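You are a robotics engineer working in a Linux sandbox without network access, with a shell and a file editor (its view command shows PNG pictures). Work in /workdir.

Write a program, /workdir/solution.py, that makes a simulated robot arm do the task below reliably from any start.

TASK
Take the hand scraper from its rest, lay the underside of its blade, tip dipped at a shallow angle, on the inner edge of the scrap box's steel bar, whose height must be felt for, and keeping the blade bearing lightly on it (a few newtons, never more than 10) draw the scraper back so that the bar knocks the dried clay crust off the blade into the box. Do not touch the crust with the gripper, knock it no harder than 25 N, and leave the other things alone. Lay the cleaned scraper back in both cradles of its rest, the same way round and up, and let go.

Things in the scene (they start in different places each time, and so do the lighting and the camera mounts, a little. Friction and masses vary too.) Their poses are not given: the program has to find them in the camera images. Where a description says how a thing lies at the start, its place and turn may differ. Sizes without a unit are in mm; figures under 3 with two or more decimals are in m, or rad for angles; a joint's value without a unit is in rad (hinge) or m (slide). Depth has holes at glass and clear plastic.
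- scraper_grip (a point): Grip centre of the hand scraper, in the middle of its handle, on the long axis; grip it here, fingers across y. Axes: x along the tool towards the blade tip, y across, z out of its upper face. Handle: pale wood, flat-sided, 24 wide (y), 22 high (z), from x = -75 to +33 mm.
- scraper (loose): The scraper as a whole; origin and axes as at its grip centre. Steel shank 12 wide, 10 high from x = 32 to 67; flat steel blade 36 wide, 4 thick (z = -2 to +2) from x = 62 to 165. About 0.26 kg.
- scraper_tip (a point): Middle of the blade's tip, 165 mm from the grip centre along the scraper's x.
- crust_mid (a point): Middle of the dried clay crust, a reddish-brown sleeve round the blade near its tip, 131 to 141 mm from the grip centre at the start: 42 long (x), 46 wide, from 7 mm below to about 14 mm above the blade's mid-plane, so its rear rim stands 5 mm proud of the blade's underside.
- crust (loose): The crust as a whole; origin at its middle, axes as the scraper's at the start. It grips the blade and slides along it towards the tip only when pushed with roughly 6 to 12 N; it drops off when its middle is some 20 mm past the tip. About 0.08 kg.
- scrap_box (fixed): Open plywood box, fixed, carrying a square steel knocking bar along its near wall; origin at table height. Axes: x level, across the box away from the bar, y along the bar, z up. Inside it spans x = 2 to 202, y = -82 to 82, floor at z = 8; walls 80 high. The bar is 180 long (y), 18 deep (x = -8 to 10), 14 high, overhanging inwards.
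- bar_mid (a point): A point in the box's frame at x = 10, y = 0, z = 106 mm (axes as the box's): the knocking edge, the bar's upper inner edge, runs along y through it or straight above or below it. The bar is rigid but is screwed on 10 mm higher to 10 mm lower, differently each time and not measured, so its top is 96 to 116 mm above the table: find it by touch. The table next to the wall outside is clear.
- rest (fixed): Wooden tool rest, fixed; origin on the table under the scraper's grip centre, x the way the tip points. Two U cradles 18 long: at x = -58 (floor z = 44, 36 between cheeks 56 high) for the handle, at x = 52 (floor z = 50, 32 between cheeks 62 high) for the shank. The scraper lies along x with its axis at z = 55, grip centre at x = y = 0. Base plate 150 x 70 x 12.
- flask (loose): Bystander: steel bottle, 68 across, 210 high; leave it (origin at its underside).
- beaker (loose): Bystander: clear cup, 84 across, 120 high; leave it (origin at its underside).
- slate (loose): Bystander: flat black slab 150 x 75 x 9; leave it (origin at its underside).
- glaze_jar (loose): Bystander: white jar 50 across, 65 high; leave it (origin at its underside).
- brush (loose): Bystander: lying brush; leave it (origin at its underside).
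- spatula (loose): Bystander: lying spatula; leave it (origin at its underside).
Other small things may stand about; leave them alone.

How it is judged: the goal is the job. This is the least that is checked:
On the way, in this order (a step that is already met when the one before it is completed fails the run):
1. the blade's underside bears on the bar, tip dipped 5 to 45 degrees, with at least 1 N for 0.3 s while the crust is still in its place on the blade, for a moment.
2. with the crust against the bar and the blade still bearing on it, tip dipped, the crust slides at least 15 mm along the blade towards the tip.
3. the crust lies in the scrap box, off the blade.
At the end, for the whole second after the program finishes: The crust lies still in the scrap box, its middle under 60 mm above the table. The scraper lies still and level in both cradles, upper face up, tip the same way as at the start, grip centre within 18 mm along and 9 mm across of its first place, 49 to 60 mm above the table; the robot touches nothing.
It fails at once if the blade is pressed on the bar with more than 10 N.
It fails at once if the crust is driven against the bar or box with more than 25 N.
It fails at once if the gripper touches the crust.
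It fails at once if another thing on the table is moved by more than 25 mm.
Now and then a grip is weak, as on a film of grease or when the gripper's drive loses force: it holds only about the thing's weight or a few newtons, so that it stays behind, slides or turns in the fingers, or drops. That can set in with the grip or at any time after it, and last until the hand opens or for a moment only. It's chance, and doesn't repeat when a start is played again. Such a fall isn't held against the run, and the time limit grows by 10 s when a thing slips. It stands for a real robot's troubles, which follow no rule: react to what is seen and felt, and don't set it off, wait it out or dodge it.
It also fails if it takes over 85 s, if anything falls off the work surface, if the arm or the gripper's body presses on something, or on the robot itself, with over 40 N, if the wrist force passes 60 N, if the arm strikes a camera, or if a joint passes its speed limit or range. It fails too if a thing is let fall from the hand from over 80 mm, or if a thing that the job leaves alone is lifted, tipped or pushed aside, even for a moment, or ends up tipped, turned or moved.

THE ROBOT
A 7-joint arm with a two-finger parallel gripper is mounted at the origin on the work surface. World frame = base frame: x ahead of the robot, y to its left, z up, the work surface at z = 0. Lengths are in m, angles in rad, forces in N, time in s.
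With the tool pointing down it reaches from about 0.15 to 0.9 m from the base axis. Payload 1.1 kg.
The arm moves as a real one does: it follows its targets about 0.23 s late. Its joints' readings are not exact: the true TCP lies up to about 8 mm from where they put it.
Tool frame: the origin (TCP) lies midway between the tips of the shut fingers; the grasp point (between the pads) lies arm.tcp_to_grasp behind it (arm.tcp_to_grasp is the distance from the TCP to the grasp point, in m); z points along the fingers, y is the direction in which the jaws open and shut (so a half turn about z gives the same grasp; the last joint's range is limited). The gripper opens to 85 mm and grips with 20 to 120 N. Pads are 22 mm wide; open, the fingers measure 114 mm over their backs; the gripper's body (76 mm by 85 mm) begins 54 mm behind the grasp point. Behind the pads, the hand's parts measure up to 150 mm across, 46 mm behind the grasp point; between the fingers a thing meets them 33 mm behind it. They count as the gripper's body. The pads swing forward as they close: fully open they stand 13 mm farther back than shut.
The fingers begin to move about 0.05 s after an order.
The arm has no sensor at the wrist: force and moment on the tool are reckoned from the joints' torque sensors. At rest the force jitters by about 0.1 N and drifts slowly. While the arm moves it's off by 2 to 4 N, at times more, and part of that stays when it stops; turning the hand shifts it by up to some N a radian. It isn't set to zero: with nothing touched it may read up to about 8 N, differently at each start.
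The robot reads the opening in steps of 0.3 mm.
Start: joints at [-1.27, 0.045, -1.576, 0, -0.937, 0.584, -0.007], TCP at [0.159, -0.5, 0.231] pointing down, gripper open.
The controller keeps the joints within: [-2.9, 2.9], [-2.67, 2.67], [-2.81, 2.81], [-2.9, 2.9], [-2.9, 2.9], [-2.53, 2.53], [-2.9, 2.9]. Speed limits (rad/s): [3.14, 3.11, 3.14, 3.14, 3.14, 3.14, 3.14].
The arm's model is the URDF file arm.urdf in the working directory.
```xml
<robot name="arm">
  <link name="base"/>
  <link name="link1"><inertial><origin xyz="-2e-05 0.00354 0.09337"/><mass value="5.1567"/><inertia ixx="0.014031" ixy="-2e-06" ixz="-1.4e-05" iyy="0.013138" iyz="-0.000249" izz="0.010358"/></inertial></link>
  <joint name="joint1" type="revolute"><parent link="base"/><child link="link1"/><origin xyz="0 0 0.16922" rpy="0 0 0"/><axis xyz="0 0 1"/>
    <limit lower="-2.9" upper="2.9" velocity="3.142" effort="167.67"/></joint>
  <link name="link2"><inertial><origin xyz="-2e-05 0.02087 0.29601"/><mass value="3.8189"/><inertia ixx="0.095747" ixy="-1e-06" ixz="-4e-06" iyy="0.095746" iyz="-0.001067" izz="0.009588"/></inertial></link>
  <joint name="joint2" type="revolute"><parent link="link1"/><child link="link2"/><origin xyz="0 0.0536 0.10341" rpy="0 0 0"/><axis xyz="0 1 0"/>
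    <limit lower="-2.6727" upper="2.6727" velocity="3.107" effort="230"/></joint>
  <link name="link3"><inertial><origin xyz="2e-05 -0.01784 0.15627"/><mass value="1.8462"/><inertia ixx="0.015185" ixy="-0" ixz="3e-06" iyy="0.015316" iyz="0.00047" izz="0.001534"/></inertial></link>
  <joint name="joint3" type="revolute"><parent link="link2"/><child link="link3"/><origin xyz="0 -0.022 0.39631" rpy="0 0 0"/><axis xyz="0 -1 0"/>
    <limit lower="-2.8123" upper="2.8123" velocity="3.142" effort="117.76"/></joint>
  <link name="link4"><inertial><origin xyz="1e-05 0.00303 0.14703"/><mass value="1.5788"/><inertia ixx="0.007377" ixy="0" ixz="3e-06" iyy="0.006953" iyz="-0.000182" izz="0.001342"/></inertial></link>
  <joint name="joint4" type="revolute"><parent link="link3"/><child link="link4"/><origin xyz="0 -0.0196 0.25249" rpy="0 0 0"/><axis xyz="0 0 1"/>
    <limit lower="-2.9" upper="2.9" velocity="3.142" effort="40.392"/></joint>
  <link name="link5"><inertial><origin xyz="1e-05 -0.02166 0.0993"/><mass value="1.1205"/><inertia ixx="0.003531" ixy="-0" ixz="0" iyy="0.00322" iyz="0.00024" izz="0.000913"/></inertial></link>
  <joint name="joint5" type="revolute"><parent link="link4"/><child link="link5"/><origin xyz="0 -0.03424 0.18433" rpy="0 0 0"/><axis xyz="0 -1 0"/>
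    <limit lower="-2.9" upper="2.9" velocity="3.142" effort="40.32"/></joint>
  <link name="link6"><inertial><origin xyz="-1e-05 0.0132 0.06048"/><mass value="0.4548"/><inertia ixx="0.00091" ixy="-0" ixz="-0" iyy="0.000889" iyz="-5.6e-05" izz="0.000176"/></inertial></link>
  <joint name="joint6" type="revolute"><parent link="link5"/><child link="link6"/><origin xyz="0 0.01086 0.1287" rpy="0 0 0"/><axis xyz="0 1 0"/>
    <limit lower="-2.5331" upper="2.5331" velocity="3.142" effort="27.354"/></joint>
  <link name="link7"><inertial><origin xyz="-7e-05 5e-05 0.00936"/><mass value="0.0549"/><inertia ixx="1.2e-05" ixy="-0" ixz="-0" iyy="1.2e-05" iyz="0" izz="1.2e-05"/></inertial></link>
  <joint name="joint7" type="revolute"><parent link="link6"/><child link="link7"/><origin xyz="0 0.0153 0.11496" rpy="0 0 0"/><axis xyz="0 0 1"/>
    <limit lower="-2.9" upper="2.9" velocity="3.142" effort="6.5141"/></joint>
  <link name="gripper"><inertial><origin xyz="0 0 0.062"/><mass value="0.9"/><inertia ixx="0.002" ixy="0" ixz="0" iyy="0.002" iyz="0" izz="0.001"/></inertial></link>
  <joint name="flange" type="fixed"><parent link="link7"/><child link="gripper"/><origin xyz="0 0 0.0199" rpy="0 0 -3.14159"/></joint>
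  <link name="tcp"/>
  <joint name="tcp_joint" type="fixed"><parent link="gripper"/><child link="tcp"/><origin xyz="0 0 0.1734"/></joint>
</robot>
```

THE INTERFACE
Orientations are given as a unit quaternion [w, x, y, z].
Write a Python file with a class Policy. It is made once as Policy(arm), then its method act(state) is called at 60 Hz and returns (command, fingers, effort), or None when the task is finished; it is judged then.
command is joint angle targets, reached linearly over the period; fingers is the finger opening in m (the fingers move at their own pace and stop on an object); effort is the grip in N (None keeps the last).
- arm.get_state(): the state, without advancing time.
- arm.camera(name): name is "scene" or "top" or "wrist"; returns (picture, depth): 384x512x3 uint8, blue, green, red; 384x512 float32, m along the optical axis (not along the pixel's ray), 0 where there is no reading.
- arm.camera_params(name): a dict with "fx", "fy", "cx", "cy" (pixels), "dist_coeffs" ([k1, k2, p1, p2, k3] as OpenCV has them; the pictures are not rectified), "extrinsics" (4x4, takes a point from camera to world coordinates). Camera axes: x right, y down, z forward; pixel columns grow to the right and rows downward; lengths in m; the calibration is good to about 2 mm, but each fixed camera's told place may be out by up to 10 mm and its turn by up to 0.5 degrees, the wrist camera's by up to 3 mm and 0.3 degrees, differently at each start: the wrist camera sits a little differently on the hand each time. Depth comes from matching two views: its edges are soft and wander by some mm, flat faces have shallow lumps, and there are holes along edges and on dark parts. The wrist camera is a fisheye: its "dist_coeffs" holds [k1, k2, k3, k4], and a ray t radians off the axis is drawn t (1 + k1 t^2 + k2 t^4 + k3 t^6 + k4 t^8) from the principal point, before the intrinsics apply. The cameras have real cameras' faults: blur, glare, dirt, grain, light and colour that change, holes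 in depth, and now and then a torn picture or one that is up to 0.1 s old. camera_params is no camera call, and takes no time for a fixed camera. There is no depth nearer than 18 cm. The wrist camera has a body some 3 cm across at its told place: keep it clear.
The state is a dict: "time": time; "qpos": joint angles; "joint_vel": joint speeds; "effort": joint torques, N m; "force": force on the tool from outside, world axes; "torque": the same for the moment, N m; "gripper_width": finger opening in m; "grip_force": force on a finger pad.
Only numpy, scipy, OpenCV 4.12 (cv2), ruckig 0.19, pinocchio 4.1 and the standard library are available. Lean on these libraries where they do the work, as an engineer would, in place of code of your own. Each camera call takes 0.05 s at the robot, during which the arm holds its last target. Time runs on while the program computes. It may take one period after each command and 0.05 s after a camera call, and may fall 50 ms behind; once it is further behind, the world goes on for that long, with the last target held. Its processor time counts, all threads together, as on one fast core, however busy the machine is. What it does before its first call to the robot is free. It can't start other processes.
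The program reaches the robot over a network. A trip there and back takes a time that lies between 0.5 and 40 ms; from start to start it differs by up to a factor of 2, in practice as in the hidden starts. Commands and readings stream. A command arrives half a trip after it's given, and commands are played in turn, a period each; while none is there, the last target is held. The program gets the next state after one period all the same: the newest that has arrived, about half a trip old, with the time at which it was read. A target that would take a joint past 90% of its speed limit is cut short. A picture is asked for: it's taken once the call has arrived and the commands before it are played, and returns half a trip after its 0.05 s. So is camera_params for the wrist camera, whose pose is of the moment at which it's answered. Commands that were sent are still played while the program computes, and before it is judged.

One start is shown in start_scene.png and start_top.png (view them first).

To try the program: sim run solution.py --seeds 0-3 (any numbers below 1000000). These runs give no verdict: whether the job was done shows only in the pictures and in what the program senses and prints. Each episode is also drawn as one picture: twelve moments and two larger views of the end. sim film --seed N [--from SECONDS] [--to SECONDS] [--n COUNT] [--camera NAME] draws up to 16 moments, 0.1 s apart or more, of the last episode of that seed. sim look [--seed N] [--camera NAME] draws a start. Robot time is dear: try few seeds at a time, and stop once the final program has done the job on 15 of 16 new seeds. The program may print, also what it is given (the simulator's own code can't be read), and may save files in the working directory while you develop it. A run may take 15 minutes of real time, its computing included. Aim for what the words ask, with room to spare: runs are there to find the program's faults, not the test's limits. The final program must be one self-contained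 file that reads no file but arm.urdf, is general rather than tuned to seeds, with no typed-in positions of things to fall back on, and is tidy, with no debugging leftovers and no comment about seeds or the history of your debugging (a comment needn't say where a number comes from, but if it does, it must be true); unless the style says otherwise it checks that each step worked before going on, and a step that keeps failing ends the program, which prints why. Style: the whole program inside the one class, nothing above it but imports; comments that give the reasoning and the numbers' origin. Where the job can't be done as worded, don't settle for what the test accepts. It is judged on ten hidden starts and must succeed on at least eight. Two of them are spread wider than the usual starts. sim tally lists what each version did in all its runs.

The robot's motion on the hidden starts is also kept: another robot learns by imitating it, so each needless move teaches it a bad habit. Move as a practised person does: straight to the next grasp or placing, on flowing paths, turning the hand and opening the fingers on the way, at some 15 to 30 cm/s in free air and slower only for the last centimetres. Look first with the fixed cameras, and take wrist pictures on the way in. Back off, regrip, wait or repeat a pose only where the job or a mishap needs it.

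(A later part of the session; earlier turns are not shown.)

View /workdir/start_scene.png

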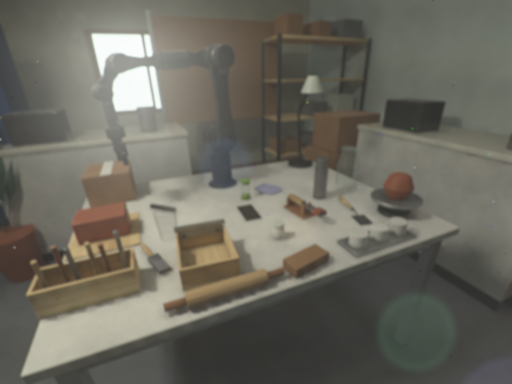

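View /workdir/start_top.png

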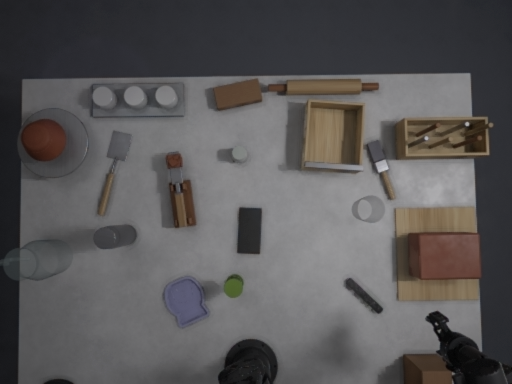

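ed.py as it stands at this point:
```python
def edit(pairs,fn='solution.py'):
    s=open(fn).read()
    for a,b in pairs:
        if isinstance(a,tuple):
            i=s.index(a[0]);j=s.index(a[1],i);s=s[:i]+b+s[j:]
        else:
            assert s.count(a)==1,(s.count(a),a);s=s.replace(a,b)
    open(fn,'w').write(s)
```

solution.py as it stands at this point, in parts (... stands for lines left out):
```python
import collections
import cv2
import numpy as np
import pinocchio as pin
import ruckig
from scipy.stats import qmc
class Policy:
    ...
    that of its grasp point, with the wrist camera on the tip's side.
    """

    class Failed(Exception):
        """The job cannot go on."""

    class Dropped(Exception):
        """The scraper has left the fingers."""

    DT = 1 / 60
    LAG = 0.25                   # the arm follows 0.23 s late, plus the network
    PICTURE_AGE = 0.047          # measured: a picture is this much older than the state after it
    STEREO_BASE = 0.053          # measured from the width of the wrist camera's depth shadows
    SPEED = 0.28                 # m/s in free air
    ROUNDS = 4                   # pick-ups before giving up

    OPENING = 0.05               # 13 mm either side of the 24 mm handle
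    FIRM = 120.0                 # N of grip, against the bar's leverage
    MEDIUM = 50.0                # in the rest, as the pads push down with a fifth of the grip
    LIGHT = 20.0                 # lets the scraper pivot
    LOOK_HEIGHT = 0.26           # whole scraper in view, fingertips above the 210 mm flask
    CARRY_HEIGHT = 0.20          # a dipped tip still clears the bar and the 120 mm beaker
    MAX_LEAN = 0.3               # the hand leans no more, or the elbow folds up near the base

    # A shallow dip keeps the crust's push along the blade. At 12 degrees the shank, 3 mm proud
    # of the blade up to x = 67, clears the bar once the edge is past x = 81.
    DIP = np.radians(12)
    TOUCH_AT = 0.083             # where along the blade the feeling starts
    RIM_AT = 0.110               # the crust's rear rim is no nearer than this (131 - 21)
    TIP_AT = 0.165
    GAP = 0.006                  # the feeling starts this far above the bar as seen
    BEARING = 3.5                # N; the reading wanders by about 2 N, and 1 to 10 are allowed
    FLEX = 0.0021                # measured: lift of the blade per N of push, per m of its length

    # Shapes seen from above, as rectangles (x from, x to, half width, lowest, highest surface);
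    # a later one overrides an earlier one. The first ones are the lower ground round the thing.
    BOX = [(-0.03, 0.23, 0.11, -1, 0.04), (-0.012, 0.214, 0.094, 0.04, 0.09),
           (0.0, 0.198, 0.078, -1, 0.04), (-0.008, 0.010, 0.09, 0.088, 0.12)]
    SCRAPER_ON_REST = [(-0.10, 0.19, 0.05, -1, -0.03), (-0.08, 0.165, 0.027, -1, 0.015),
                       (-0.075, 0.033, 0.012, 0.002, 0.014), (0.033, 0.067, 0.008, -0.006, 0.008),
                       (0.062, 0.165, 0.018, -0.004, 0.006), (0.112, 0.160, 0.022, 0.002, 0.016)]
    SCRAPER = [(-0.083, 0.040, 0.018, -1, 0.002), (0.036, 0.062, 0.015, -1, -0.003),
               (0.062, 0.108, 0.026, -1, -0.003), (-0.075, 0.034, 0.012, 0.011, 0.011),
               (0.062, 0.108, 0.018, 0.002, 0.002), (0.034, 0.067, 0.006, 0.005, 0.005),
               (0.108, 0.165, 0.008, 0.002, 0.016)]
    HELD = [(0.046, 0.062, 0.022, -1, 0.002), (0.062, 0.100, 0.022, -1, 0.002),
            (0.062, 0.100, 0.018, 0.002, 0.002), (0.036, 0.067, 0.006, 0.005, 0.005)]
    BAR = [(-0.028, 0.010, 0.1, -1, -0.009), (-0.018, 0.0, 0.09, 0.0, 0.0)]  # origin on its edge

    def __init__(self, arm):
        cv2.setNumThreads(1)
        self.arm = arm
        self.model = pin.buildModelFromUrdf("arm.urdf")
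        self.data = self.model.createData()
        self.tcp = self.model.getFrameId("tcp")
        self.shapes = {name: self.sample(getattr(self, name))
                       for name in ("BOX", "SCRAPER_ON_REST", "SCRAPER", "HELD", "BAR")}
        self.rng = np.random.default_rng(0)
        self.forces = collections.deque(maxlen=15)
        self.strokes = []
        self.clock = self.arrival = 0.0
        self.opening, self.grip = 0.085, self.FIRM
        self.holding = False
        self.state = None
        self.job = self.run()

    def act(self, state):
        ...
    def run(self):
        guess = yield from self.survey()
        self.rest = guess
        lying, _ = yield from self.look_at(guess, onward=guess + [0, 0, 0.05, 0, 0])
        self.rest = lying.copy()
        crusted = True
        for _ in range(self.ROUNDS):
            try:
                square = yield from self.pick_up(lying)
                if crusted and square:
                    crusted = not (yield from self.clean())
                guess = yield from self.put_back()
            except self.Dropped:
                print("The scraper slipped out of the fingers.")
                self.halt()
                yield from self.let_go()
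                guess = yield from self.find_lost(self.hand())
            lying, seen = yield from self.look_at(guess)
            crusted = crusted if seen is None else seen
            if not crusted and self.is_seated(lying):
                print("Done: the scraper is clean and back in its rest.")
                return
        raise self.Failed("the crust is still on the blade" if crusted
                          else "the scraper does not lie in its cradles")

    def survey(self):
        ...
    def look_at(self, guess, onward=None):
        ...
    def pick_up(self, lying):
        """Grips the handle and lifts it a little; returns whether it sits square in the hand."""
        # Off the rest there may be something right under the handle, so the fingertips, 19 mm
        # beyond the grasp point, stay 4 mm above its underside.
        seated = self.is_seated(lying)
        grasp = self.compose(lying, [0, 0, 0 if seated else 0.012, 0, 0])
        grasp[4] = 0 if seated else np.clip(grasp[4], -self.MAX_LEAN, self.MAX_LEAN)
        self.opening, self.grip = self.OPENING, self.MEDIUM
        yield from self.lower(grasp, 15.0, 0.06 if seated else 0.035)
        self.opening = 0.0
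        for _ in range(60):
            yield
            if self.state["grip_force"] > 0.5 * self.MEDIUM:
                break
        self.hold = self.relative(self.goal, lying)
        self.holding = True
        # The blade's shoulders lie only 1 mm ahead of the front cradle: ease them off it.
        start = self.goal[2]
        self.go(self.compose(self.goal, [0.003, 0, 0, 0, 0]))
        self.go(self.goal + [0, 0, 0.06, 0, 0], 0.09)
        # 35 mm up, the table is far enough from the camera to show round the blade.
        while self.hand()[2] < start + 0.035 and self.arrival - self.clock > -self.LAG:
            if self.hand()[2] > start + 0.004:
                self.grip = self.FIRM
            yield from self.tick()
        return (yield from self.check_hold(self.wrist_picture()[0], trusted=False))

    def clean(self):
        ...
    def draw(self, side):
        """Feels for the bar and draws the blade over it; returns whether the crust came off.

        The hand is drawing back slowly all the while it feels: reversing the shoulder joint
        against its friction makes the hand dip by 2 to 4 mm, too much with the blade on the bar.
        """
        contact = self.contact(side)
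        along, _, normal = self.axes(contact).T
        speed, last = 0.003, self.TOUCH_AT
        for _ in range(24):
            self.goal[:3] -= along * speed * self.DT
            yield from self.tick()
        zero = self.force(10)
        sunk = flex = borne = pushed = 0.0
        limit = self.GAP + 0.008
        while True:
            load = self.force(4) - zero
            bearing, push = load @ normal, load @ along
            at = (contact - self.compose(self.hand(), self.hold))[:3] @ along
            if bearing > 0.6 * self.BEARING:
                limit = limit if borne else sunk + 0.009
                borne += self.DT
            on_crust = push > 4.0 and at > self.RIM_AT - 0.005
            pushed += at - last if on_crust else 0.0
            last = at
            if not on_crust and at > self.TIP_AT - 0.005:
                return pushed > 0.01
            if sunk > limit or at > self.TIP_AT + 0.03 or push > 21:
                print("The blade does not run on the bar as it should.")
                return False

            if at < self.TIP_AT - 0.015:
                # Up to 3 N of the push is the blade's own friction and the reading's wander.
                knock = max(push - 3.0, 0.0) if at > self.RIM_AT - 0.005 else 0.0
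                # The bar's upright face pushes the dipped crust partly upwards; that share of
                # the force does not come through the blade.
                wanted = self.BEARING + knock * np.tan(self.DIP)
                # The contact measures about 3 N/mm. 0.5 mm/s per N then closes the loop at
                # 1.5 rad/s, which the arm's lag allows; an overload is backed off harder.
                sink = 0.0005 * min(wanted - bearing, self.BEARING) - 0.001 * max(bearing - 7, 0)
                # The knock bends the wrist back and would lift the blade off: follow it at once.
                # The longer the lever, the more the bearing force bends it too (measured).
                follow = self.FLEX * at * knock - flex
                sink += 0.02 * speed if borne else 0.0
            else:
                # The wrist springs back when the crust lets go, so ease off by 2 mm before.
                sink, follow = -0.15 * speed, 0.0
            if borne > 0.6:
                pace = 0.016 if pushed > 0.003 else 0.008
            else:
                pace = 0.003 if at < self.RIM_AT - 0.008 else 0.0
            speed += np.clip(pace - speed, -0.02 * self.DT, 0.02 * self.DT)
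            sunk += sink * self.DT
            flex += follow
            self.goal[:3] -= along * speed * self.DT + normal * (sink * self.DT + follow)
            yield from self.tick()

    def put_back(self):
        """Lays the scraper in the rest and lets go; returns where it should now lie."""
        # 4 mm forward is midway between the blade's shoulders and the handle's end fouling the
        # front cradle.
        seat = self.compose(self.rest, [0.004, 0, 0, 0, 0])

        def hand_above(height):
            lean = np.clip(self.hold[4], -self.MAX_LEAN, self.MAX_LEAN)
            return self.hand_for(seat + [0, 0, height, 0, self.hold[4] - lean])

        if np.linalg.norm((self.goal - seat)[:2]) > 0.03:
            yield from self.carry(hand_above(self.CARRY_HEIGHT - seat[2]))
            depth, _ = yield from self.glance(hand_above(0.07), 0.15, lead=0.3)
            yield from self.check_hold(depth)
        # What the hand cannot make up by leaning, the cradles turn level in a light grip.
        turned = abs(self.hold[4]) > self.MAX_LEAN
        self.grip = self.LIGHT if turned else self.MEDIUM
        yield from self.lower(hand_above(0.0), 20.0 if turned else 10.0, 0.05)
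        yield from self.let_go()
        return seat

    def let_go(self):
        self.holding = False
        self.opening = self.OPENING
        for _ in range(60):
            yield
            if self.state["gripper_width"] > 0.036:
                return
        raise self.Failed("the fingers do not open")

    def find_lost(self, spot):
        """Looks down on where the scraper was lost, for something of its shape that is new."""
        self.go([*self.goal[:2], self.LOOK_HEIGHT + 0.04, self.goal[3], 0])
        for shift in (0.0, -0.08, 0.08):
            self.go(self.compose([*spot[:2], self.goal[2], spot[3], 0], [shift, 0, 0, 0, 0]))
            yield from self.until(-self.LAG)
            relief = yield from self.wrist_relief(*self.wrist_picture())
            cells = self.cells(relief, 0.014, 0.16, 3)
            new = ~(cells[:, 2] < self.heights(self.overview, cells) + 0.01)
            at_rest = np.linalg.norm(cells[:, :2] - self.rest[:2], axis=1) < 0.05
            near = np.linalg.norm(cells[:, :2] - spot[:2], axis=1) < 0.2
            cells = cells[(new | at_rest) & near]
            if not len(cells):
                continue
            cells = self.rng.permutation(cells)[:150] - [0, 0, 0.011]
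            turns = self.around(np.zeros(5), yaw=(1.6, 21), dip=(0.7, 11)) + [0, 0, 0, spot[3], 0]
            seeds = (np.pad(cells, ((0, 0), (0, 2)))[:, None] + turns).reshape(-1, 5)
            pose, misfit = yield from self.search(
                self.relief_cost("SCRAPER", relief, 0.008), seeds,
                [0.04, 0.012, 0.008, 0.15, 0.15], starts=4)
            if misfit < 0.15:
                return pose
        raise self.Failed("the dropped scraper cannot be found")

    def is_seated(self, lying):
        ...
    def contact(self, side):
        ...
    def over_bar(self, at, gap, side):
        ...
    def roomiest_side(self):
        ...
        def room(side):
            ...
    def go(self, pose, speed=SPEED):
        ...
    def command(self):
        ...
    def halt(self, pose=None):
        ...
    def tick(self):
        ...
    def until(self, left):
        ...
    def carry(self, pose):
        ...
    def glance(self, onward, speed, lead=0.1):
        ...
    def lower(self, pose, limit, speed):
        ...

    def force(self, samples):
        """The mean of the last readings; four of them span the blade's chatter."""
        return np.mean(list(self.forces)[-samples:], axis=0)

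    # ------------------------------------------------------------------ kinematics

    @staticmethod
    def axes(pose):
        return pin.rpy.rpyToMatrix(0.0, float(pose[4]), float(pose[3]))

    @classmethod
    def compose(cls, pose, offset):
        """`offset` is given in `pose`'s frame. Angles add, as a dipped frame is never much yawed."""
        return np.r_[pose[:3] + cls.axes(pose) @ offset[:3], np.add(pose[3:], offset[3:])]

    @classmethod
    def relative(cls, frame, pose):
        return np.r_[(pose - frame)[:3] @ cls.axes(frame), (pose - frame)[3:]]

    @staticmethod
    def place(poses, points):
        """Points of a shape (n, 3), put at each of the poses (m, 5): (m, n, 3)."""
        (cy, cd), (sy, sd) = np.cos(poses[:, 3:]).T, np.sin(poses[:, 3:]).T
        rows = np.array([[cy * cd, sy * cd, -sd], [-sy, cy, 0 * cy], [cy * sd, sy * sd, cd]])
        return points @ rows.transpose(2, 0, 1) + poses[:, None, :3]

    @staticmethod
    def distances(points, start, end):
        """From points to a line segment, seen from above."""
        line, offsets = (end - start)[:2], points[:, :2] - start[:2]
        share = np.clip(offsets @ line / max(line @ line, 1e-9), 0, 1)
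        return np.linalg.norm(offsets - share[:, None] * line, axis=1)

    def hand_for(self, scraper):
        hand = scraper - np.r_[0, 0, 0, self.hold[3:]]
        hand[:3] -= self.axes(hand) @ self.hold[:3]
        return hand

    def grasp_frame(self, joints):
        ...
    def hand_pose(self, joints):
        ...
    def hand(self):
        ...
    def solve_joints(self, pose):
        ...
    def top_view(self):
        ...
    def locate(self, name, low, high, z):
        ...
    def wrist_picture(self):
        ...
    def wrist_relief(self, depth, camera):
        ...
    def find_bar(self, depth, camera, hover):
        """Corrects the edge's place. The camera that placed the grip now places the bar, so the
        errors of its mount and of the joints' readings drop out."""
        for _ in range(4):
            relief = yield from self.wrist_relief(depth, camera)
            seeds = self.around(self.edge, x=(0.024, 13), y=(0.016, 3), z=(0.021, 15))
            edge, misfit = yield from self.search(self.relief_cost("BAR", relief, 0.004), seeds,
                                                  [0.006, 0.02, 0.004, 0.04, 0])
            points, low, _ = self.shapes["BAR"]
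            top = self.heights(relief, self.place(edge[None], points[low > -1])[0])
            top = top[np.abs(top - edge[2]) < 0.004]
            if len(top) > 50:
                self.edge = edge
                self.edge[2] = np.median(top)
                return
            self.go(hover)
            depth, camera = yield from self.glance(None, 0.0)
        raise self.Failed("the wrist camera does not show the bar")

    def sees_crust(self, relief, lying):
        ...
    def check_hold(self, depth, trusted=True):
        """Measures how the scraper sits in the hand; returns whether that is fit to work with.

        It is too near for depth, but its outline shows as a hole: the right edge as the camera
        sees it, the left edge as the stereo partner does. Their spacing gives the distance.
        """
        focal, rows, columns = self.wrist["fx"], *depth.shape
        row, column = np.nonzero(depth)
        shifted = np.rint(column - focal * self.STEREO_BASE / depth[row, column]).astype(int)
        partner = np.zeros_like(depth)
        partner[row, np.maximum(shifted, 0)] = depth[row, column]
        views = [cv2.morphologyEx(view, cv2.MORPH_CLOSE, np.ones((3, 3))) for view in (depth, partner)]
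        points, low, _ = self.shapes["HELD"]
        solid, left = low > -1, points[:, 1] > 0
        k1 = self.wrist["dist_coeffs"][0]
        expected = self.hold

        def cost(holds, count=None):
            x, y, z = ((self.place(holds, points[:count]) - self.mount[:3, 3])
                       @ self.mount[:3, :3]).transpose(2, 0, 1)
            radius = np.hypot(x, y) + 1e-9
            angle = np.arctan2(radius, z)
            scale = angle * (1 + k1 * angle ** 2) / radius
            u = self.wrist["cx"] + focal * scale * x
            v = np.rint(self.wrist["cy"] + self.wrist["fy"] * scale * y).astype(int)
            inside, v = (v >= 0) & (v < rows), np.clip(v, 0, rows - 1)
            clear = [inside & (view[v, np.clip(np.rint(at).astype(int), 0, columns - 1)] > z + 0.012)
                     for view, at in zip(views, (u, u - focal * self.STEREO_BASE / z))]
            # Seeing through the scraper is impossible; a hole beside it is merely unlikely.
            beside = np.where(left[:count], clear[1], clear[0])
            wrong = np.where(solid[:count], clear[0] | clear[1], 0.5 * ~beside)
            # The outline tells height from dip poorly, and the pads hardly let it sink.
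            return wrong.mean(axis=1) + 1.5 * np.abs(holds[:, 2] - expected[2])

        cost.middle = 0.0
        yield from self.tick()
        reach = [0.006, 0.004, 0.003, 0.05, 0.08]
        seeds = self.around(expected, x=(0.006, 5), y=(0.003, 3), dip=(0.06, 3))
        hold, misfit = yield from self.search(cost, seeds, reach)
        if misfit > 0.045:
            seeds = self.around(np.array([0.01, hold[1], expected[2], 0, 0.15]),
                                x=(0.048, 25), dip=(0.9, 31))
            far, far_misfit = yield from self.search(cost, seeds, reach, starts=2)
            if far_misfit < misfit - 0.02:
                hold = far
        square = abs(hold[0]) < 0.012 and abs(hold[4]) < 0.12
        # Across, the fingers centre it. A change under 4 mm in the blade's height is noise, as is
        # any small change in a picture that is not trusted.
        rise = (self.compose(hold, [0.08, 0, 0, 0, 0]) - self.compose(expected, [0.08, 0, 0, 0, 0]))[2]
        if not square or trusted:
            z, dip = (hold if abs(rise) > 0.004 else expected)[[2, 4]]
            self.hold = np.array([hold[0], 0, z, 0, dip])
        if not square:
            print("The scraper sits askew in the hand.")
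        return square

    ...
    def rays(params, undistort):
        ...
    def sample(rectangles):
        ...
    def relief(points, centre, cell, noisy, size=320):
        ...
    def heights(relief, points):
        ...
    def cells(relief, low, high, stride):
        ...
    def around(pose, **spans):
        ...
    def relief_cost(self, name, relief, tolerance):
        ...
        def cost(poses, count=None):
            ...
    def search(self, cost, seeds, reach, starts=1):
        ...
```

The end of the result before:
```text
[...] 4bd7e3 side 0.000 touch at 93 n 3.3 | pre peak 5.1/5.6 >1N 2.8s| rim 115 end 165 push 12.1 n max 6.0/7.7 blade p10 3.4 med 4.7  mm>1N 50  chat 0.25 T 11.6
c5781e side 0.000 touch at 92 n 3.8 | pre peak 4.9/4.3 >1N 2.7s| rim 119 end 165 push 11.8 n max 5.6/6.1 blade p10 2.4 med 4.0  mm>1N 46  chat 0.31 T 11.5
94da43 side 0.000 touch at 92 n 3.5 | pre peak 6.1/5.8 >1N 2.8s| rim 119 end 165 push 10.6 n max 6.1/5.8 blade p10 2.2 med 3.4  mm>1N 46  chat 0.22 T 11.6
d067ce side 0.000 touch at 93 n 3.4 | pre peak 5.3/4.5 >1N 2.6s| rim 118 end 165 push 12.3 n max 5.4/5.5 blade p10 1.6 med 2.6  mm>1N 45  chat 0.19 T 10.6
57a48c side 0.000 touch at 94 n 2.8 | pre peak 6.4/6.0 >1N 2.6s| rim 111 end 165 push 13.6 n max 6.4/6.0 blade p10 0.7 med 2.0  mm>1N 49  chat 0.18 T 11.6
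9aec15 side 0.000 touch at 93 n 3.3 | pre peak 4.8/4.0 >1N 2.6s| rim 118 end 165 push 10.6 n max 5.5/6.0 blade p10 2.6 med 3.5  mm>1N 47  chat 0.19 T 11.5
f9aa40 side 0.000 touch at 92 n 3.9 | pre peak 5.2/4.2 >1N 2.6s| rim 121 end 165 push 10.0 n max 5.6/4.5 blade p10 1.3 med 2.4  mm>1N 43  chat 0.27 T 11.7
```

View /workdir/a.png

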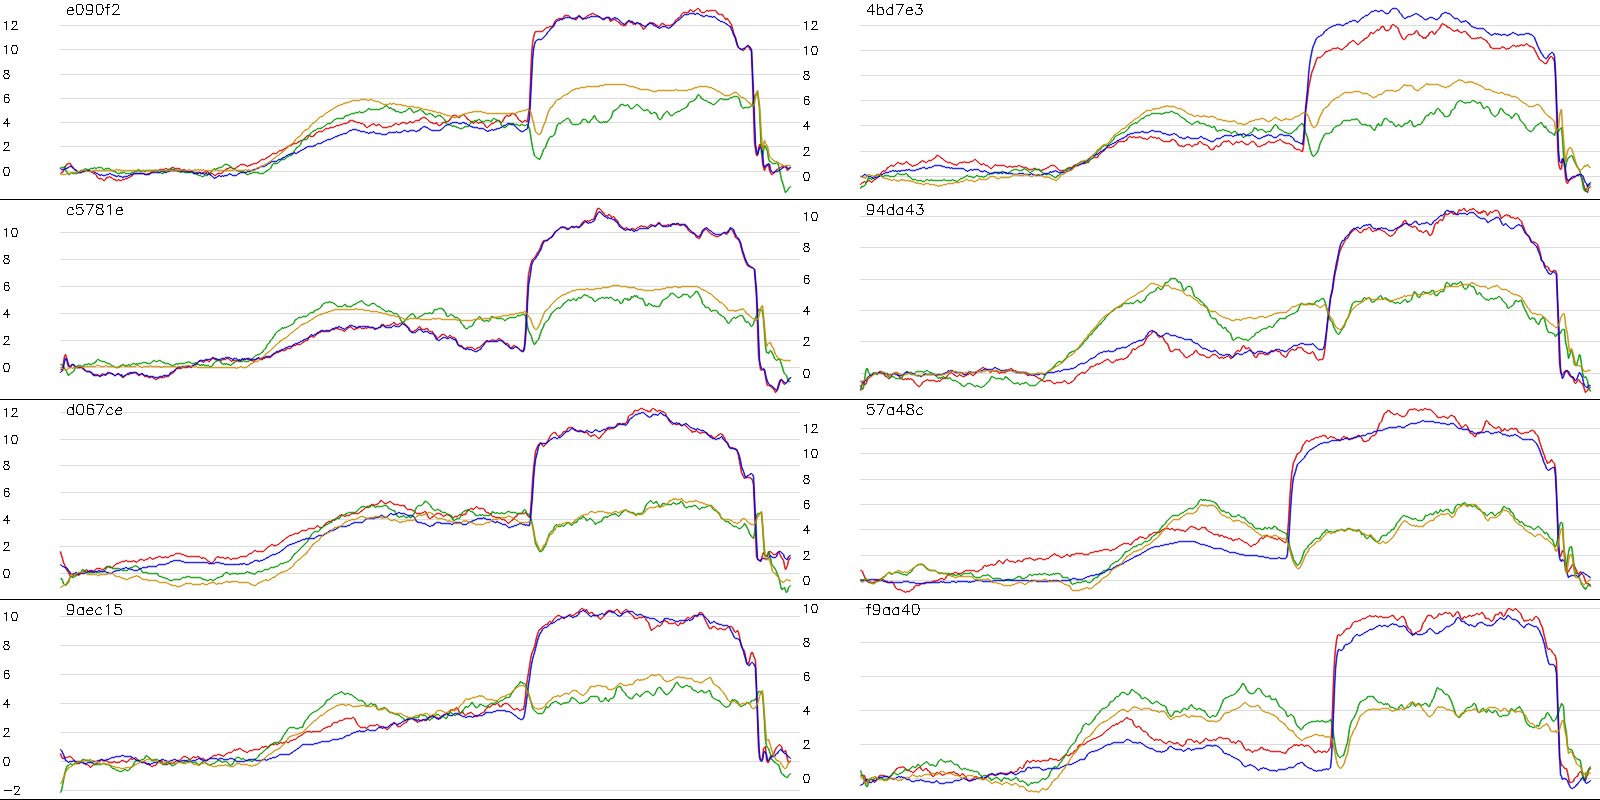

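```bash
cd /workdir; python3 - <<'E'
from ed import edit
edit([
("    RIM_AT = 0.110               # the crust's rear rim is no nearer than this (131 - 21)\n","    RIM_AT = 0.110               # the crust's rear rim starts from here (131 - 21) to 10 mm further\n"),
("        self.holding = False\n        self.state = None\n","        self.holding = False\n        self.rim = self.RIM_AT + 0.015    # by here the crust must have been felt\n        self.state = None\n"),
(("        sunk = flex = borne","            if at < self.TIP_AT - 0.015:"),'''        sunk = flex = borne = peak = 0.0
        limit, felt = self.GAP + 0.008, None
        while True:
            load = self.force(4) - zero
            bearing, push = load @ normal, load @ along
            at = (contact - self.compose(self.hand(), self.hold))[:3] @ along
            if bearing > 0.6 * self.BEARING:
                limit = limit if borne else sunk + 0.008
                borne += self.DT
            # The crust takes 6 N or more, steadily but for its last 15 mm; friction adds to that.
            peak = max(peak, push)
            if at > self.RIM_AT - 0.005 and push > max(4.5, 0.6 * peak * (at < self.TIP_AT - 0.015)):
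                felt = at
            if push > 21:
                print("The crust jams.")
                self.halt(self.hand())
                return False
            # Blade friction alone may pass for the crust, so only a clear push is relied on.
            expected = felt if peak > 6.5 and felt else max(self.rim, felt or 0.0)
            if at > expected + 0.003 or sunk > limit or at > self.TIP_AT + 0.03:
                break

'''),
("speed, last = 0.003, self.TOUCH_AT","speed = 0.003"),
("0.016 if pushed > 0.003 else 0.008","0.016 if felt and at > self.rim - 0.003 else 0.008"),
("            self.goal[:3] -= along * speed * self.DT + normal * (sink * self.DT + follow)\n            yield from self.tick()\n",
'''            self.goal[:3] -= along * speed * self.DT + normal * (sink * self.DT + follow)
            yield from self.tick()

        # The crust drops as its rim reaches the tip.
        if felt and felt > self.TIP_AT - 0.005:
            return True
        print("The crust was not pushed off.")
        self.rim = max(self.rim, (felt or 0.0) + 0.005)
        # In a sound grip the blade can be pressed on the bar; in a weak one it just turns.
        for _ in range(180):
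            if (self.force(4) - zero) @ normal > self.BEARING + 1:
                return False
            self.goal[:3] -= normal * 0.002 * self.DT
            yield from self.tick()
        yield from self.lean_on_bar(contact, at, zero)
        raise self.Dropped

    def lean_on_bar(self, contact, at, zero):
        """Lifted in a weak grip the scraper would fall, so its handle is lowered to the table."""
        reach = at - 0.018                                  # to the bar's outer edge
        tilt = np.arcsin(min((contact[2] - 0.009) / (reach + 0.075), 0.8))
        outer = self.compose(np.r_[contact[:4], 0], [-0.018, 0, 0, 0, -tilt])
        leaning = self.compose(outer, [-reach, 0, 0.002, 0, 0])
        self.go([*leaning[:4], self.lean(leaning, -tilt)], 0.06)
        while self.arrival - self.clock > -self.LAG:
            if (self.force(4) - zero)[2] > 5.0:
                self.grip = self.LIGHT
            yield from self.tick()
'''),
("grasp[4] = 0 if seated else np.clip(grasp[4], -self.MAX_LEAN, self.MAX_LEAN)","grasp[4] = 0 if seated else self.lean(grasp, grasp[4])"),
("            lean = np.clip(self.hold[4], -self.MAX_LEAN, self.MAX_LEAN)\n            return self.hand_for(seat + [0, 0, height, 0, self.hold[4] - lean])\n",
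 "            dip = self.hold[4] + self.lean(seat, seat[4] - self.hold[4])\n            return self.hand_for(np.r_[seat[:4], dip] + [0, 0, height, 0, 0])\n"),
("turned = abs(self.hold[4]) > self.MAX_LEAN","turned = abs(hand_above(0.0)[4] + self.hold[4] - seat[4]) > 0.03"),
("    MAX_LEAN = 0.3               # the hand leans no more, or the elbow folds up near the base\n",""),
("    def hand_for(self",'''    @staticmethod
    def lean(place, dip):
        """As much of `dip` as the hand can take on. Leaning back near the base folds the elbow."""
        return np.clip(dip, -np.clip((np.linalg.norm(place[:2]) - 0.34) / 0.35, 0, 0.35), 0.45)

    def hand_for(self'''),
("        seat = self.compose(self.rest, [0.004, 0, 0, 0, 0])","        seat = self.compose(self.rest, [0.004, 0, 0, 0, 0])"),
("        square = abs(hold[0]) < 0.012 and abs(hold[4]) < 0.12\n","        slipped = abs(hold[0] - expected[0]) > 0.012 or abs(hold[4] - expected[4]) > 0.12\n"),
("        if not square or trusted:","        if slipped or trusted:"),
("        if not square:\n","        square = not slipped and abs(self.hold[0]) < 0.02 and -0.2 < self.hold[4] < 0.3\n        if not square:\n"),
("dip=(0.7, 11)","dip=(0.84, 13)"),
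('print("The scraper slipped out of the fingers.")','print("The grip on the scraper is lost.")'),
('"""The scraper has left the fingers."""','"""The fingers no longer hold the scraper."""'),
])
E
cat > tamper.txt <<'E'

SC=eval(open('sc.txt').read())
def tamper(s,r):
    if not hasattr(s,'sc'):
        s.sc=SC.get(hashlib.md5(np.asarray(s.arm.camera_params('top')['extrinsics']).tobytes()).hexdigest()[:6]);s.tt=None;s.done=False;s.z=0
    if not s.sc or s.done:return r
    ph,dt,dur,op=s.sc;t=s.state['time']
    if s.tt is None and ph in s.t0 and t>s.t0[ph]+dt and r[1]==0:s.tt=t;print('%.1f TAMPER'%t,s.sc,s.ph)
    if s.tt is None:return r
    s.z=s.z+1 if s.state['grip_force']<.05 and s.state['gripper_width']<.026 else 0
    if r[1]>0 or t>s.tt+dur or s.z>30:s.done=True;print('%.1f end tamper'%t);return r
    return r[0],op,r[2]
Policy.tamper=tamper
E
cat > sc.txt <<'E'
{'b2f71e':('pick_up',0,99,.0242),'546fac':('clean',1.5,99,.0242),'689156':('clean',1.5,.12,.0245),'2987ca':('draw',5.5,99,.0238)}
E
sed -i 's/ let_go find_lost/ let_go lean_on_bar find_lost/' wrap.txt
cat solution.py wrap.txt tamper.txt > dev.py; sim run dev.py --seeds 0-3 | grep -v -e locate -e printed
```

```text
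seed 0: ran (37.33 s)
  peaks (forces smoothed over 0.04 s; joint_speed as a share of its limit): {'wrist_N': 10.98, 'joint_speed': 0.25}
    3.7 look_at (array([ 0.4617, -0.0948,  0.0607,  0.1466, -0.0117]), True)   0.062
    5.3 TAMPER ('pick_up', 0, 99, 0.0242) pick_up
    The scraper sits askew in the hand.
    7.5 check_hold False [-15.2946   0.       0.3938   0.      28.7303] [-15.2946  -0.2798   0.3938   0.1627  28.7303] 0.063
    7.6 end tamper
    The grip on the scraper is lost.
    10.8 find_lost [ 0.4587 -0.0938  0.0606  0.1345 -0.0116]   0.033
    11.8 look_at (array([ 0.4591, -0.0937,  0.0602,  0.1369, -0.0119]), True)   0.068
    15.3 check_hold True [ 0.      0.      0.      0.     -0.6814] [-0.1067 -0.3242  0.2248  0.0208  1.1654] 0.061
    17.8 check_hold True [-0.0643  0.      0.      0.     -0.6814] [-0.0643 -0.2854 -1.4946  0.0682 -0.4277] 0.012
    17.9 find_bar None [ 0.5078  0.2788  0.1208 -0.2118  0.    ]  0.120
    30.3 draw True   0.120
    32.7 check_hold True [ 0.2459  0.      0.      0.     -0.6814] [ 0.2459  0.0146 -1.0654 -0.0411 -0.6301] 0.022
    36.0 look_at (array([ 0.4656, -0.0941,  0.0611,  0.1467, -0.0109]), False)   0.061
    Done: the scraper is clean and back in its rest.
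    id b2f71e
seed 1: ran (55.7 s, 0.06 s of it while the program computed)
  peaks (forces smoothed over 0.04 s; joint_speed as a share of its limit): {'wrist_N': 18.08, 'joint_speed': 0.34}
    4.9 look_at (array([ 0.4693,  0.3126,  0.0594, -0.0162, -0.0111]), True)   0.067
    8.0 check_hold True [ 0.      0.      0.      0.     -0.6378] [-0.5307  1.3579  0.1792 -0.281   0.9291] 0.043
    9.5 TAMPER ('clean', 1.5, 99, 0.0242) carry
    The scraper sits askew in the hand.
    11.5 check_hold False [59.5605  0.     -0.1767  0.     26.2581] [59.5605  3.209  -0.1767  1.1946 26.2581] 0.173
    11.6 end tamper
    The grip on the scraper is lost.
    14.5 find_lost [ 0.4897 -0.2179  0.0142  0.9445  0.0119]   0.037
    16.1 look_at (array([ 0.4892, -0.2191,  0.015 ,  0.9405,  0.0146]), True)   0.067
    20.0 check_hold True [  0.   0. -12.   0.   0.] [  0.4416   2.5758 -11.3346  -0.5632   2.3556] 0.068
    The scraper sits askew in the hand.
    22.1 check_hold False [  0.4463   0.     -14.5249   0.       7.5864] [  0.4463   2.2774 -14.5249   0.5081   7.5864] 0.014
    24.8 check_hold True [  0.4314   0.     -14.5249   0.       7.5864] [  0.4314   2.9483 -14.5149  -0.0272   7.7489] 0.007
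    28.1 look_at (array([ 0.4723,  0.3158,  0.0597, -0.0165, -0.0057]), True)   0.055
    31.6 check_hold True [ 0.      0.      0.      0.     -0.3291] [1.2649 3.2152 0.6355 0.2242 1.284 ] 0.048
    35.0 check_hold True [ 1.1655  0.      0.      0.     -0.3291] [ 1.1655  3.4341 -0.9778  0.098   0.0787] 0.013
    35.1 find_bar None [ 0.6131 -0.3092  0.1012  0.2518  0.    ]  0.142
    47.7 draw True   0.142
    51.0 check_hold True [ 1.3798  0.      0.      0.     -0.3291] [ 1.3798  3.6123 -0.0825  0.0608  0.2674] 0.011
    54.3 look_at (array([ 0.4734,  0.3155,  0.0596,  0.0002, -0.0094]), False)   0.055
    Done: the scraper is clean and back in its rest.
    id 546fac
seed 2: ran (38.37 s)
  peaks (forces smoothed over 0.04 s; joint_speed as a share of its limit): {'wrist_N': 10.82, 'joint_speed': 0.2}
    3.1 look_at (array([ 0.4495, -0.2984,  0.058 , -0.2088, -0.0138]), True)   0.054
    6.0 check_hold True [ 0.      0.      0.      0.     -0.7882] [-1.2359  0.2286 -0.7573  0.1157 -0.2004] 0.037
    7.5 TAMPER ('clean', 1.5, 0.12, 0.0245) carry
    7.7 end tamper
    The grip on the scraper is lost.
    10.6 find_lost [ 0.4739 -0.0477  0.0141 -0.219   0.0178]   0.038
    11.7 look_at (array([ 0.4713, -0.0478,  0.0142, -0.209 ,  0.0169]), True)   0.067
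    15.7 check_hold True [ -0.  -0. -12.   0.   0.] [  0.4978   0.2684 -11.8975  -0.1167   1.2464] 0.063
    18.2 check_hold True [  0.6056   0.     -12.       0.       0.    ] [  0.6056   0.4744 -12.1968   0.0099   0.3067] 0.009
    18.3 find_bar None [ 0.5366  0.2867  0.113  -0.1894  0.    ]  0.103
    30.7 draw True   0.103
    33.7 check_hold True [  0.8386   0.     -12.       0.       0.    ] [  0.8386   0.2837 -11.7152  -0.0434  -0.2673] 0.009
    37.0 look_at (array([ 0.4531, -0.2998,  0.0588, -0.2053, -0.0121]), False)   0.048
    Done: the scraper is clean and back in its rest.
    id 689156
seed 3: ran (29.87 s)
  peaks (forces smoothed over 0.04 s; joint_speed as a share of its limit): {'wrist_N': 11.3, 'joint_speed': 0.24}
    4.6 look_at (array([ 0.504 ,  0.1851,  0.0603, -0.15  , -0.0104]), True)   0.063
    7.5 check_hold True [ 0.      0.      0.      0.     -0.5941] [ 0.9268 -0.3594  1.7729 -0.2171  2.139 ] 0.042
    10.3 check_hold True [ 0.718   0.      0.      0.     -0.5941] [ 0.718  -0.3699 -1.0074 -0.1206 -0.361 ] 0.014
    10.4 find_bar None [ 0.5699 -0.2526  0.1033  0.0596  0.    ]  0.104
    16.7 TAMPER ('draw', 5.5, 99, 0.0238) draw
    22.7 draw True   0.104
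    25.3 check_hold True [ 1.5165  0.      0.      0.     -0.5941] [ 1.5165  0.7843  0.2876  0.022  -0.6784] 0.008
    26.8 end tamper
    28.5 look_at (array([ 0.5086,  0.186 ,  0.0605, -0.1476, -0.0111]), False)   0.061
    Done: the scraper is clean and back in its rest.
    id 2987ca
seed 0 drawn, picture: /workdir/pics/film_34_0.png
seed 1 drawn, picture: /workdir/pics/film_34_1.png
seed 2 drawn, picture: /workdir/pics/film_34_2.png
seed 3 drawn, picture: /workdir/pics/film_34_3.png
4 run
```

View /workdir/pics/film_34_1.png

```bash
cd /workdir; python3 - <<'E'
from ed import edit
edit([
("BAR = [(-0.028, 0.010, 0.1, -1","BAR = [(-0.028, 0.010, 0.115, -1"),
("        self.rest = lying.copy()\n","        self.rest = lying.copy()\n        self.edge[:2] += (lying - guess)[:2]    # the top camera misplaces both alike\n"),
("x=(0.024, 13), y=(0.016, 3), z=(0.021, 15)","x=(0.024, 13), z=(0.021, 15)"),
("[0.006, 0.02, 0.004, 0.04, 0]","[0.006, 0.004, 0.004, 0.04, 0]"),
])
E
cat > sc.txt <<'E'
{'c5781e':('draw',5.0,99,.0242),'94da43':('draw',8.5,99,.0242),'e090f2':('draw',8.0,.4,.0242),'4bd7e3':('clean',2.6,99,.0244)}
E
cat solution.py wrap.txt tamper.txt > dev.py; sim run dev.py --seeds 4-7 | grep -v -e locate -e printed
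```

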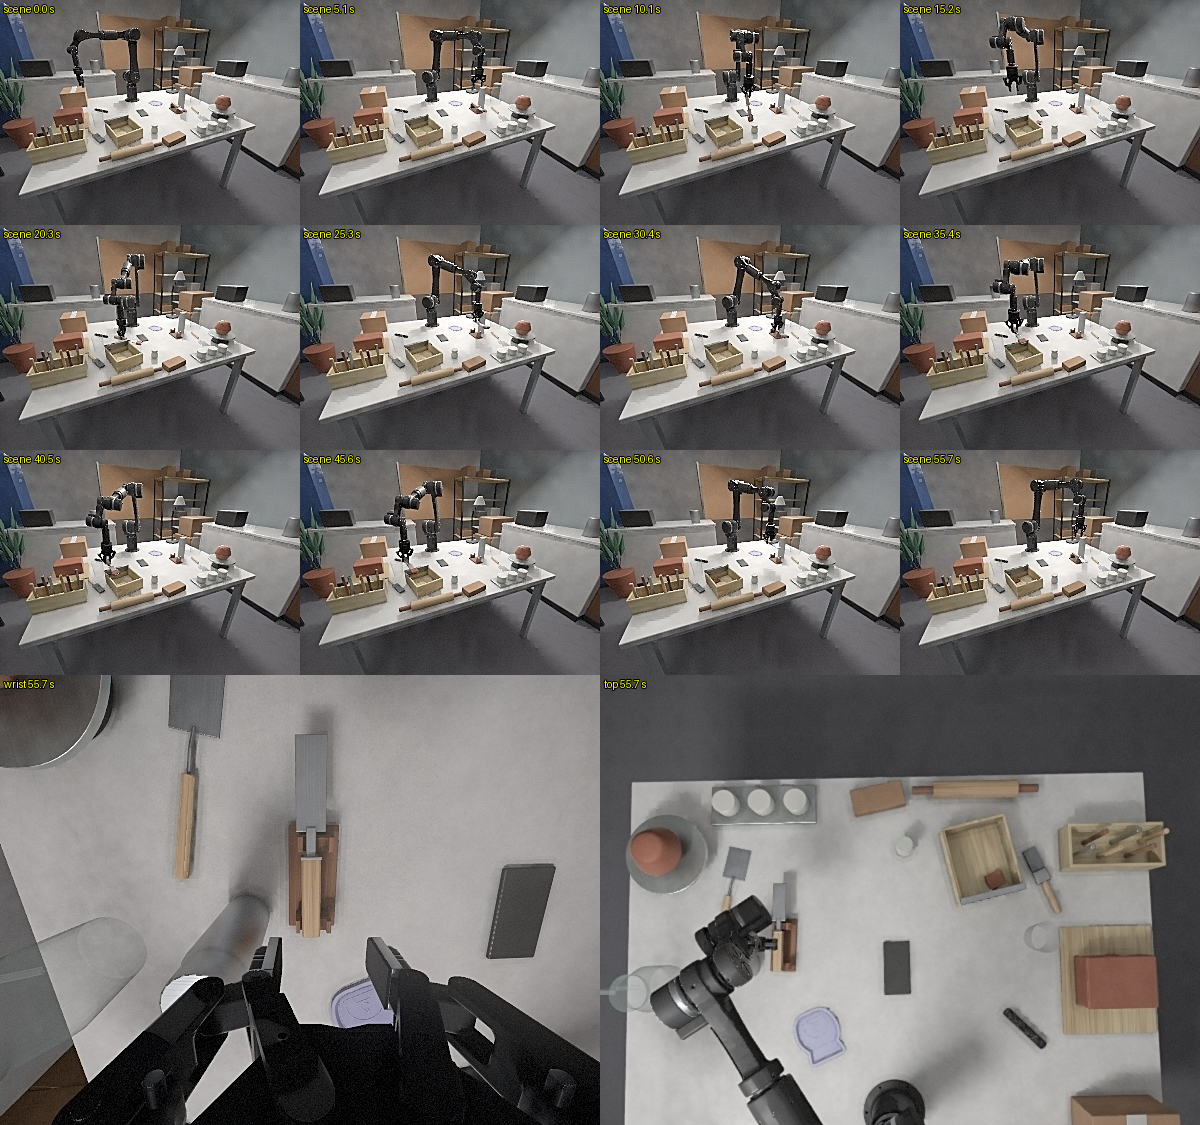

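```text
seed 4: ran (62.11 s, 0.05 s of it while the program computed)
  peaks (forces smoothed over 0.04 s; joint_speed as a share of its limit): {'wrist_N': 11.09, 'joint_speed': 0.32}
    3.8 look_at (array([ 0.5582, -0.1293,  0.0575, -0.1347, -0.0127]), True)   0.066
    6.7 check_hold True [ 0.      0.      0.      0.     -0.7268] [-1.4437  0.6756 -2.1949 -0.4003 -0.3675] 0.041
    9.0 check_hold True [-1.2888  0.      0.      0.     -0.7268] [-1.2888  0.3293 -0.9272 -0.006   0.0593] 0.013
    9.2 find_bar None [ 0.5612  0.1673  0.1083 -0.1821  0.    ]  0.098
    15.0 TAMPER ('draw', 5.0, 99, 0.0242) draw
    15.8 end tamper
    The grip on the scraper is lost.
    23.7 find_lost [ 0.4691  0.185   0.0534 -0.1937 -0.6456]   0.081
    24.9 look_at (array([ 0.4691,  0.1863,  0.0542, -0.1886, -0.6494]), True)   0.114
    The scraper sits askew in the hand.
    28.6 check_hold False [  3.5396   0.     -11.4661   0.     -17.1567] [  4.0676   0.7785 -10.396   -0.0066 -15.8052] 0.045
    The scraper sits askew in the hand.
    30.8 check_hold False [  4.5943   0.     -11.4661   0.     -17.1567] [  4.5943   0.915  -11.5236  -0.0412 -16.9865] 0.022
    36.7 find_lost [ 0.5762 -0.1308  0.078  -0.1339  0.4384]   0.036
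    37.7 look_at (array([ 0.5755, -0.1307,  0.0777, -0.1374,  0.4388]), True)   0.075
    41.2 check_hold True [ -0.   0. -12.   0.   0.] [ -2.5496   0.3463 -11.9497  -0.1463   2.9142] 0.035
    43.5 check_hold True [ -2.0729   0.     -12.       0.       0.    ] [ -2.0729   0.2566 -11.7564   0.0322   2.5857] 0.015
    43.6 find_bar None [ 0.5612  0.1675  0.1084 -0.1839  0.    ]  0.094
    55.4 draw True   0.094
    57.6 check_hold True [ -1.6089   0.     -12.       0.       0.    ] [ -1.6089   0.8932 -13.252    0.0023   0.1321] 0.012
    60.7 look_at (array([ 0.5625, -0.1294,  0.0575, -0.1349, -0.0104]), False)   0.053
    Done: the scraper is clean and back in its rest.
    id c5781e
seed 5: ran (64.88 s, 0.06 s of it while the program computed)
  peaks (forces smoothed over 0.04 s; joint_speed as a share of its limit): {'wrist_N': 15.32, 'joint_speed': 0.3}
    4.9 look_at (array([ 0.4581,  0.3275,  0.0587, -0.2079, -0.0104]), True)   0.051
    7.8 check_hold True [ 0.      0.      0.      0.     -0.5959] [-1.4336 -0.2814  0.8088 -0.2945  1.8742] 0.039
    11.1 check_hold True [-1.0133  0.      0.      0.     -0.5959] [-1.0133 -0.7205 -2.2315  0.1524 -0.7723] 0.015
    11.2 find_bar None [ 0.6033 -0.2408  0.1188 -0.0865  0.    ]  0.089
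    20.4 TAMPER ('draw', 8.5, 99, 0.0242) draw
    The crust was not pushed off.
    21.1 end tamper
    The grip on the scraper is lost.
    24.1 find_lost [ 0.4864 -0.2315  0.0534 -0.0865 -0.6088]   0.063
    25.1 look_at (array([ 0.4872, -0.2315,  0.053 , -0.0833, -0.6082]), True)   0.119
    The scraper sits askew in the hand.
    28.7 check_hold False [  3.0644   0.     -11.6021   0.     -14.7964] [  3.3155  -0.3959 -10.9029   0.1501 -15.1634] 0.043
    The scraper sits askew in the hand.
    31.7 check_hold False [  3.5395   0.     -11.6021   0.     -14.7964] [  3.5395  -0.1309 -10.7735  -0.0251 -14.8088] 0.012
    37.5 find_lost [ 0.4736  0.3262  0.0798 -0.2117  0.4234]   0.046
    38.5 look_at (array([ 0.4731,  0.3259,  0.0793, -0.2153,  0.4234]), True)   0.072
    42.0 check_hold True [ -0.   0. -12.   0.   0.] [ -1.4937  -0.4548 -11.7997  -0.1371   3.0226] 0.024
    45.3 check_hold True [ -1.5529   0.     -12.       0.       0.    ] [ -1.5529  -0.5887 -12.1932   0.1552   2.2414] 0.017
    45.4 find_bar None [ 0.6036 -0.2398  0.1183 -0.0871  0.    ]  0.083
    57.5 draw True   0.083
    60.4 check_hold True [ -1.4647   0.     -12.       0.       0.    ] [ -1.4647  -0.1846 -11.7427  -0.2181   2.337 ] 0.008
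    63.5 look_at (array([ 0.462 ,  0.3274,  0.0589, -0.208 , -0.0103]), False)   0.059
    Done: the scraper is clean and back in its rest.
    id 94da43
seed 6: ran (61.11 s, 0.06 s of it while the program computed)
  peaks (forces smoothed over 0.04 s; joint_speed as a share of its limit): {'wrist_N': 12.82, 'joint_speed': 0.27}
    3.7 look_at (array([ 0.5116, -0.1253,  0.0613, -0.0601, -0.0127]), True)   0.065
    6.6 check_hold True [ 0.      0.      0.      0.     -0.7258] [-0.4188 -0.3746 -1.1698 -0.0258 -0.2963] 0.035
    9.2 check_hold True [-0.3493  0.      0.      0.     -0.7258] [-0.3493 -0.2551 -0.4813 -0.1016 -0.1763] 0.012
    9.3 find_bar None [ 0.4477  0.2418  0.1038 -0.0345  0.    ]  0.095
    18.1 TAMPER ('draw', 8.0, 0.4, 0.0242) draw
    The crust was not pushed off.
    18.6 end tamper
    The grip on the scraper is lost.
    21.7 find_lost [ 0.3344  0.2469  0.0575 -0.0301 -0.4852]   0.044
    22.7 look_at (array([ 0.3356,  0.2462,  0.0574, -0.0271, -0.4853]), True)   0.091
    The scraper sits askew in the hand.
    26.3 check_hold False [  3.3157  -0.     -11.5328   0.     -16.0414] [  2.254   -0.1406 -11.4238  -0.1726 -15.9483] 0.040
    The scraper sits askew in the hand.
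    28.8 check_hold False [  2.3468   0.     -11.5328   0.     -16.0414] [  2.3468  -0.0982 -11.4246  -0.0338 -16.0192] 0.010
    34.7 find_lost [ 0.5269 -0.1261  0.0843 -0.0641  0.4542]   0.032
    35.7 look_at (array([ 0.5262, -0.1267,  0.084 , -0.0597,  0.4522]), True)   0.067
    39.2 check_hold True [ -0.0261  -0.     -12.       0.       0.1247] [ -1.6178   0.0316 -13.7918  -0.0395   0.6197] 0.025
    41.7 check_hold True [ -1.3163   0.     -12.       0.       0.1247] [ -1.3163  -0.0302 -13.9631   0.2789  -0.081 ] 0.017
    41.9 find_bar None [ 0.4477  0.2417  0.1038 -0.0408  0.    ]  0.092
    54.0 draw True   0.092
    56.5 check_hold True [ -1.2185   0.     -12.       0.       0.1247] [ -1.2185   0.2011 -13.1417   0.0291   0.5611] 0.011
    59.7 look_at (array([ 0.5149, -0.1254,  0.0615, -0.0555, -0.0117]), False)   0.059
    Done: the scraper is clean and back in its rest.
    id e090f2
seed 7: ran (40.1 s)
  peaks (forces smoothed over 0.04 s; joint_speed as a share of its limit): {'wrist_N': 21.88, 'joint_speed': 0.43}
    4.5 look_at (array([ 0.5858,  0.1227,  0.0601,  0.1814, -0.011 ]), True)   0.064
    7.5 check_hold True [ 0.      0.      0.      0.     -0.6312] [-0.34    1.0251  0.3684 -0.0514  0.964 ] 0.046
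    10.1 TAMPER ('clean', 2.6, 99, 0.0244) check_hold
    10.2 check_hold True [-0.7487  0.      0.      0.     -0.6312] [-0.7487  1.3978  2.0287 -0.1505  2.0393] 0.012
    10.3 find_bar None [ 0.4935 -0.2621  0.1098 -0.1088  0.    ]  0.098
    11.6 end tamper
    The grip on the scraper is lost.
    14.7 find_lost [ 0.504  -0.2539  0.1167 -0.2293  0.6628]   0.094
    15.9 look_at (array([ 0.5064, -0.2553,  0.1151, -0.2158,  0.668 ]), True)   0.092
    19.3 check_hold True [ -2.5957   0.     -11.7159   0.      12.493 ] [ -6.1781   1.551  -11.1701  -0.3599  14.9251] 0.011
    20.8 check_hold True [ -6.3453   0.     -11.7159   0.      12.493 ] [ -6.3453   1.3563 -11.3235  -0.0974  14.3415] 0.013
    21.0 find_bar None [ 0.493  -0.2628  0.1102 -0.1134  0.    ]  0.086
    32.9 draw True   0.086
    35.6 check_hold True [ -6.2367   0.     -11.7159   0.      12.493 ] [ -6.2367   1.3714 -10.9006  -0.1314  14.6559] 0.011
    38.8 look_at (array([ 0.59  ,  0.1245,  0.06  ,  0.1864, -0.0088]), False)   0.060
    Done: the scraper is clean and back in its rest.
    id 4bd7e3
seed 4 drawn, picture: /workdir/pics/film_38_4.png
seed 5 drawn, picture: /workdir/pics/film_38_5.png
seed 6 drawn, picture: /workdir/pics/film_38_6.png
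seed 7 drawn, picture: /workdir/pics/film_38_7.png
4 run
```

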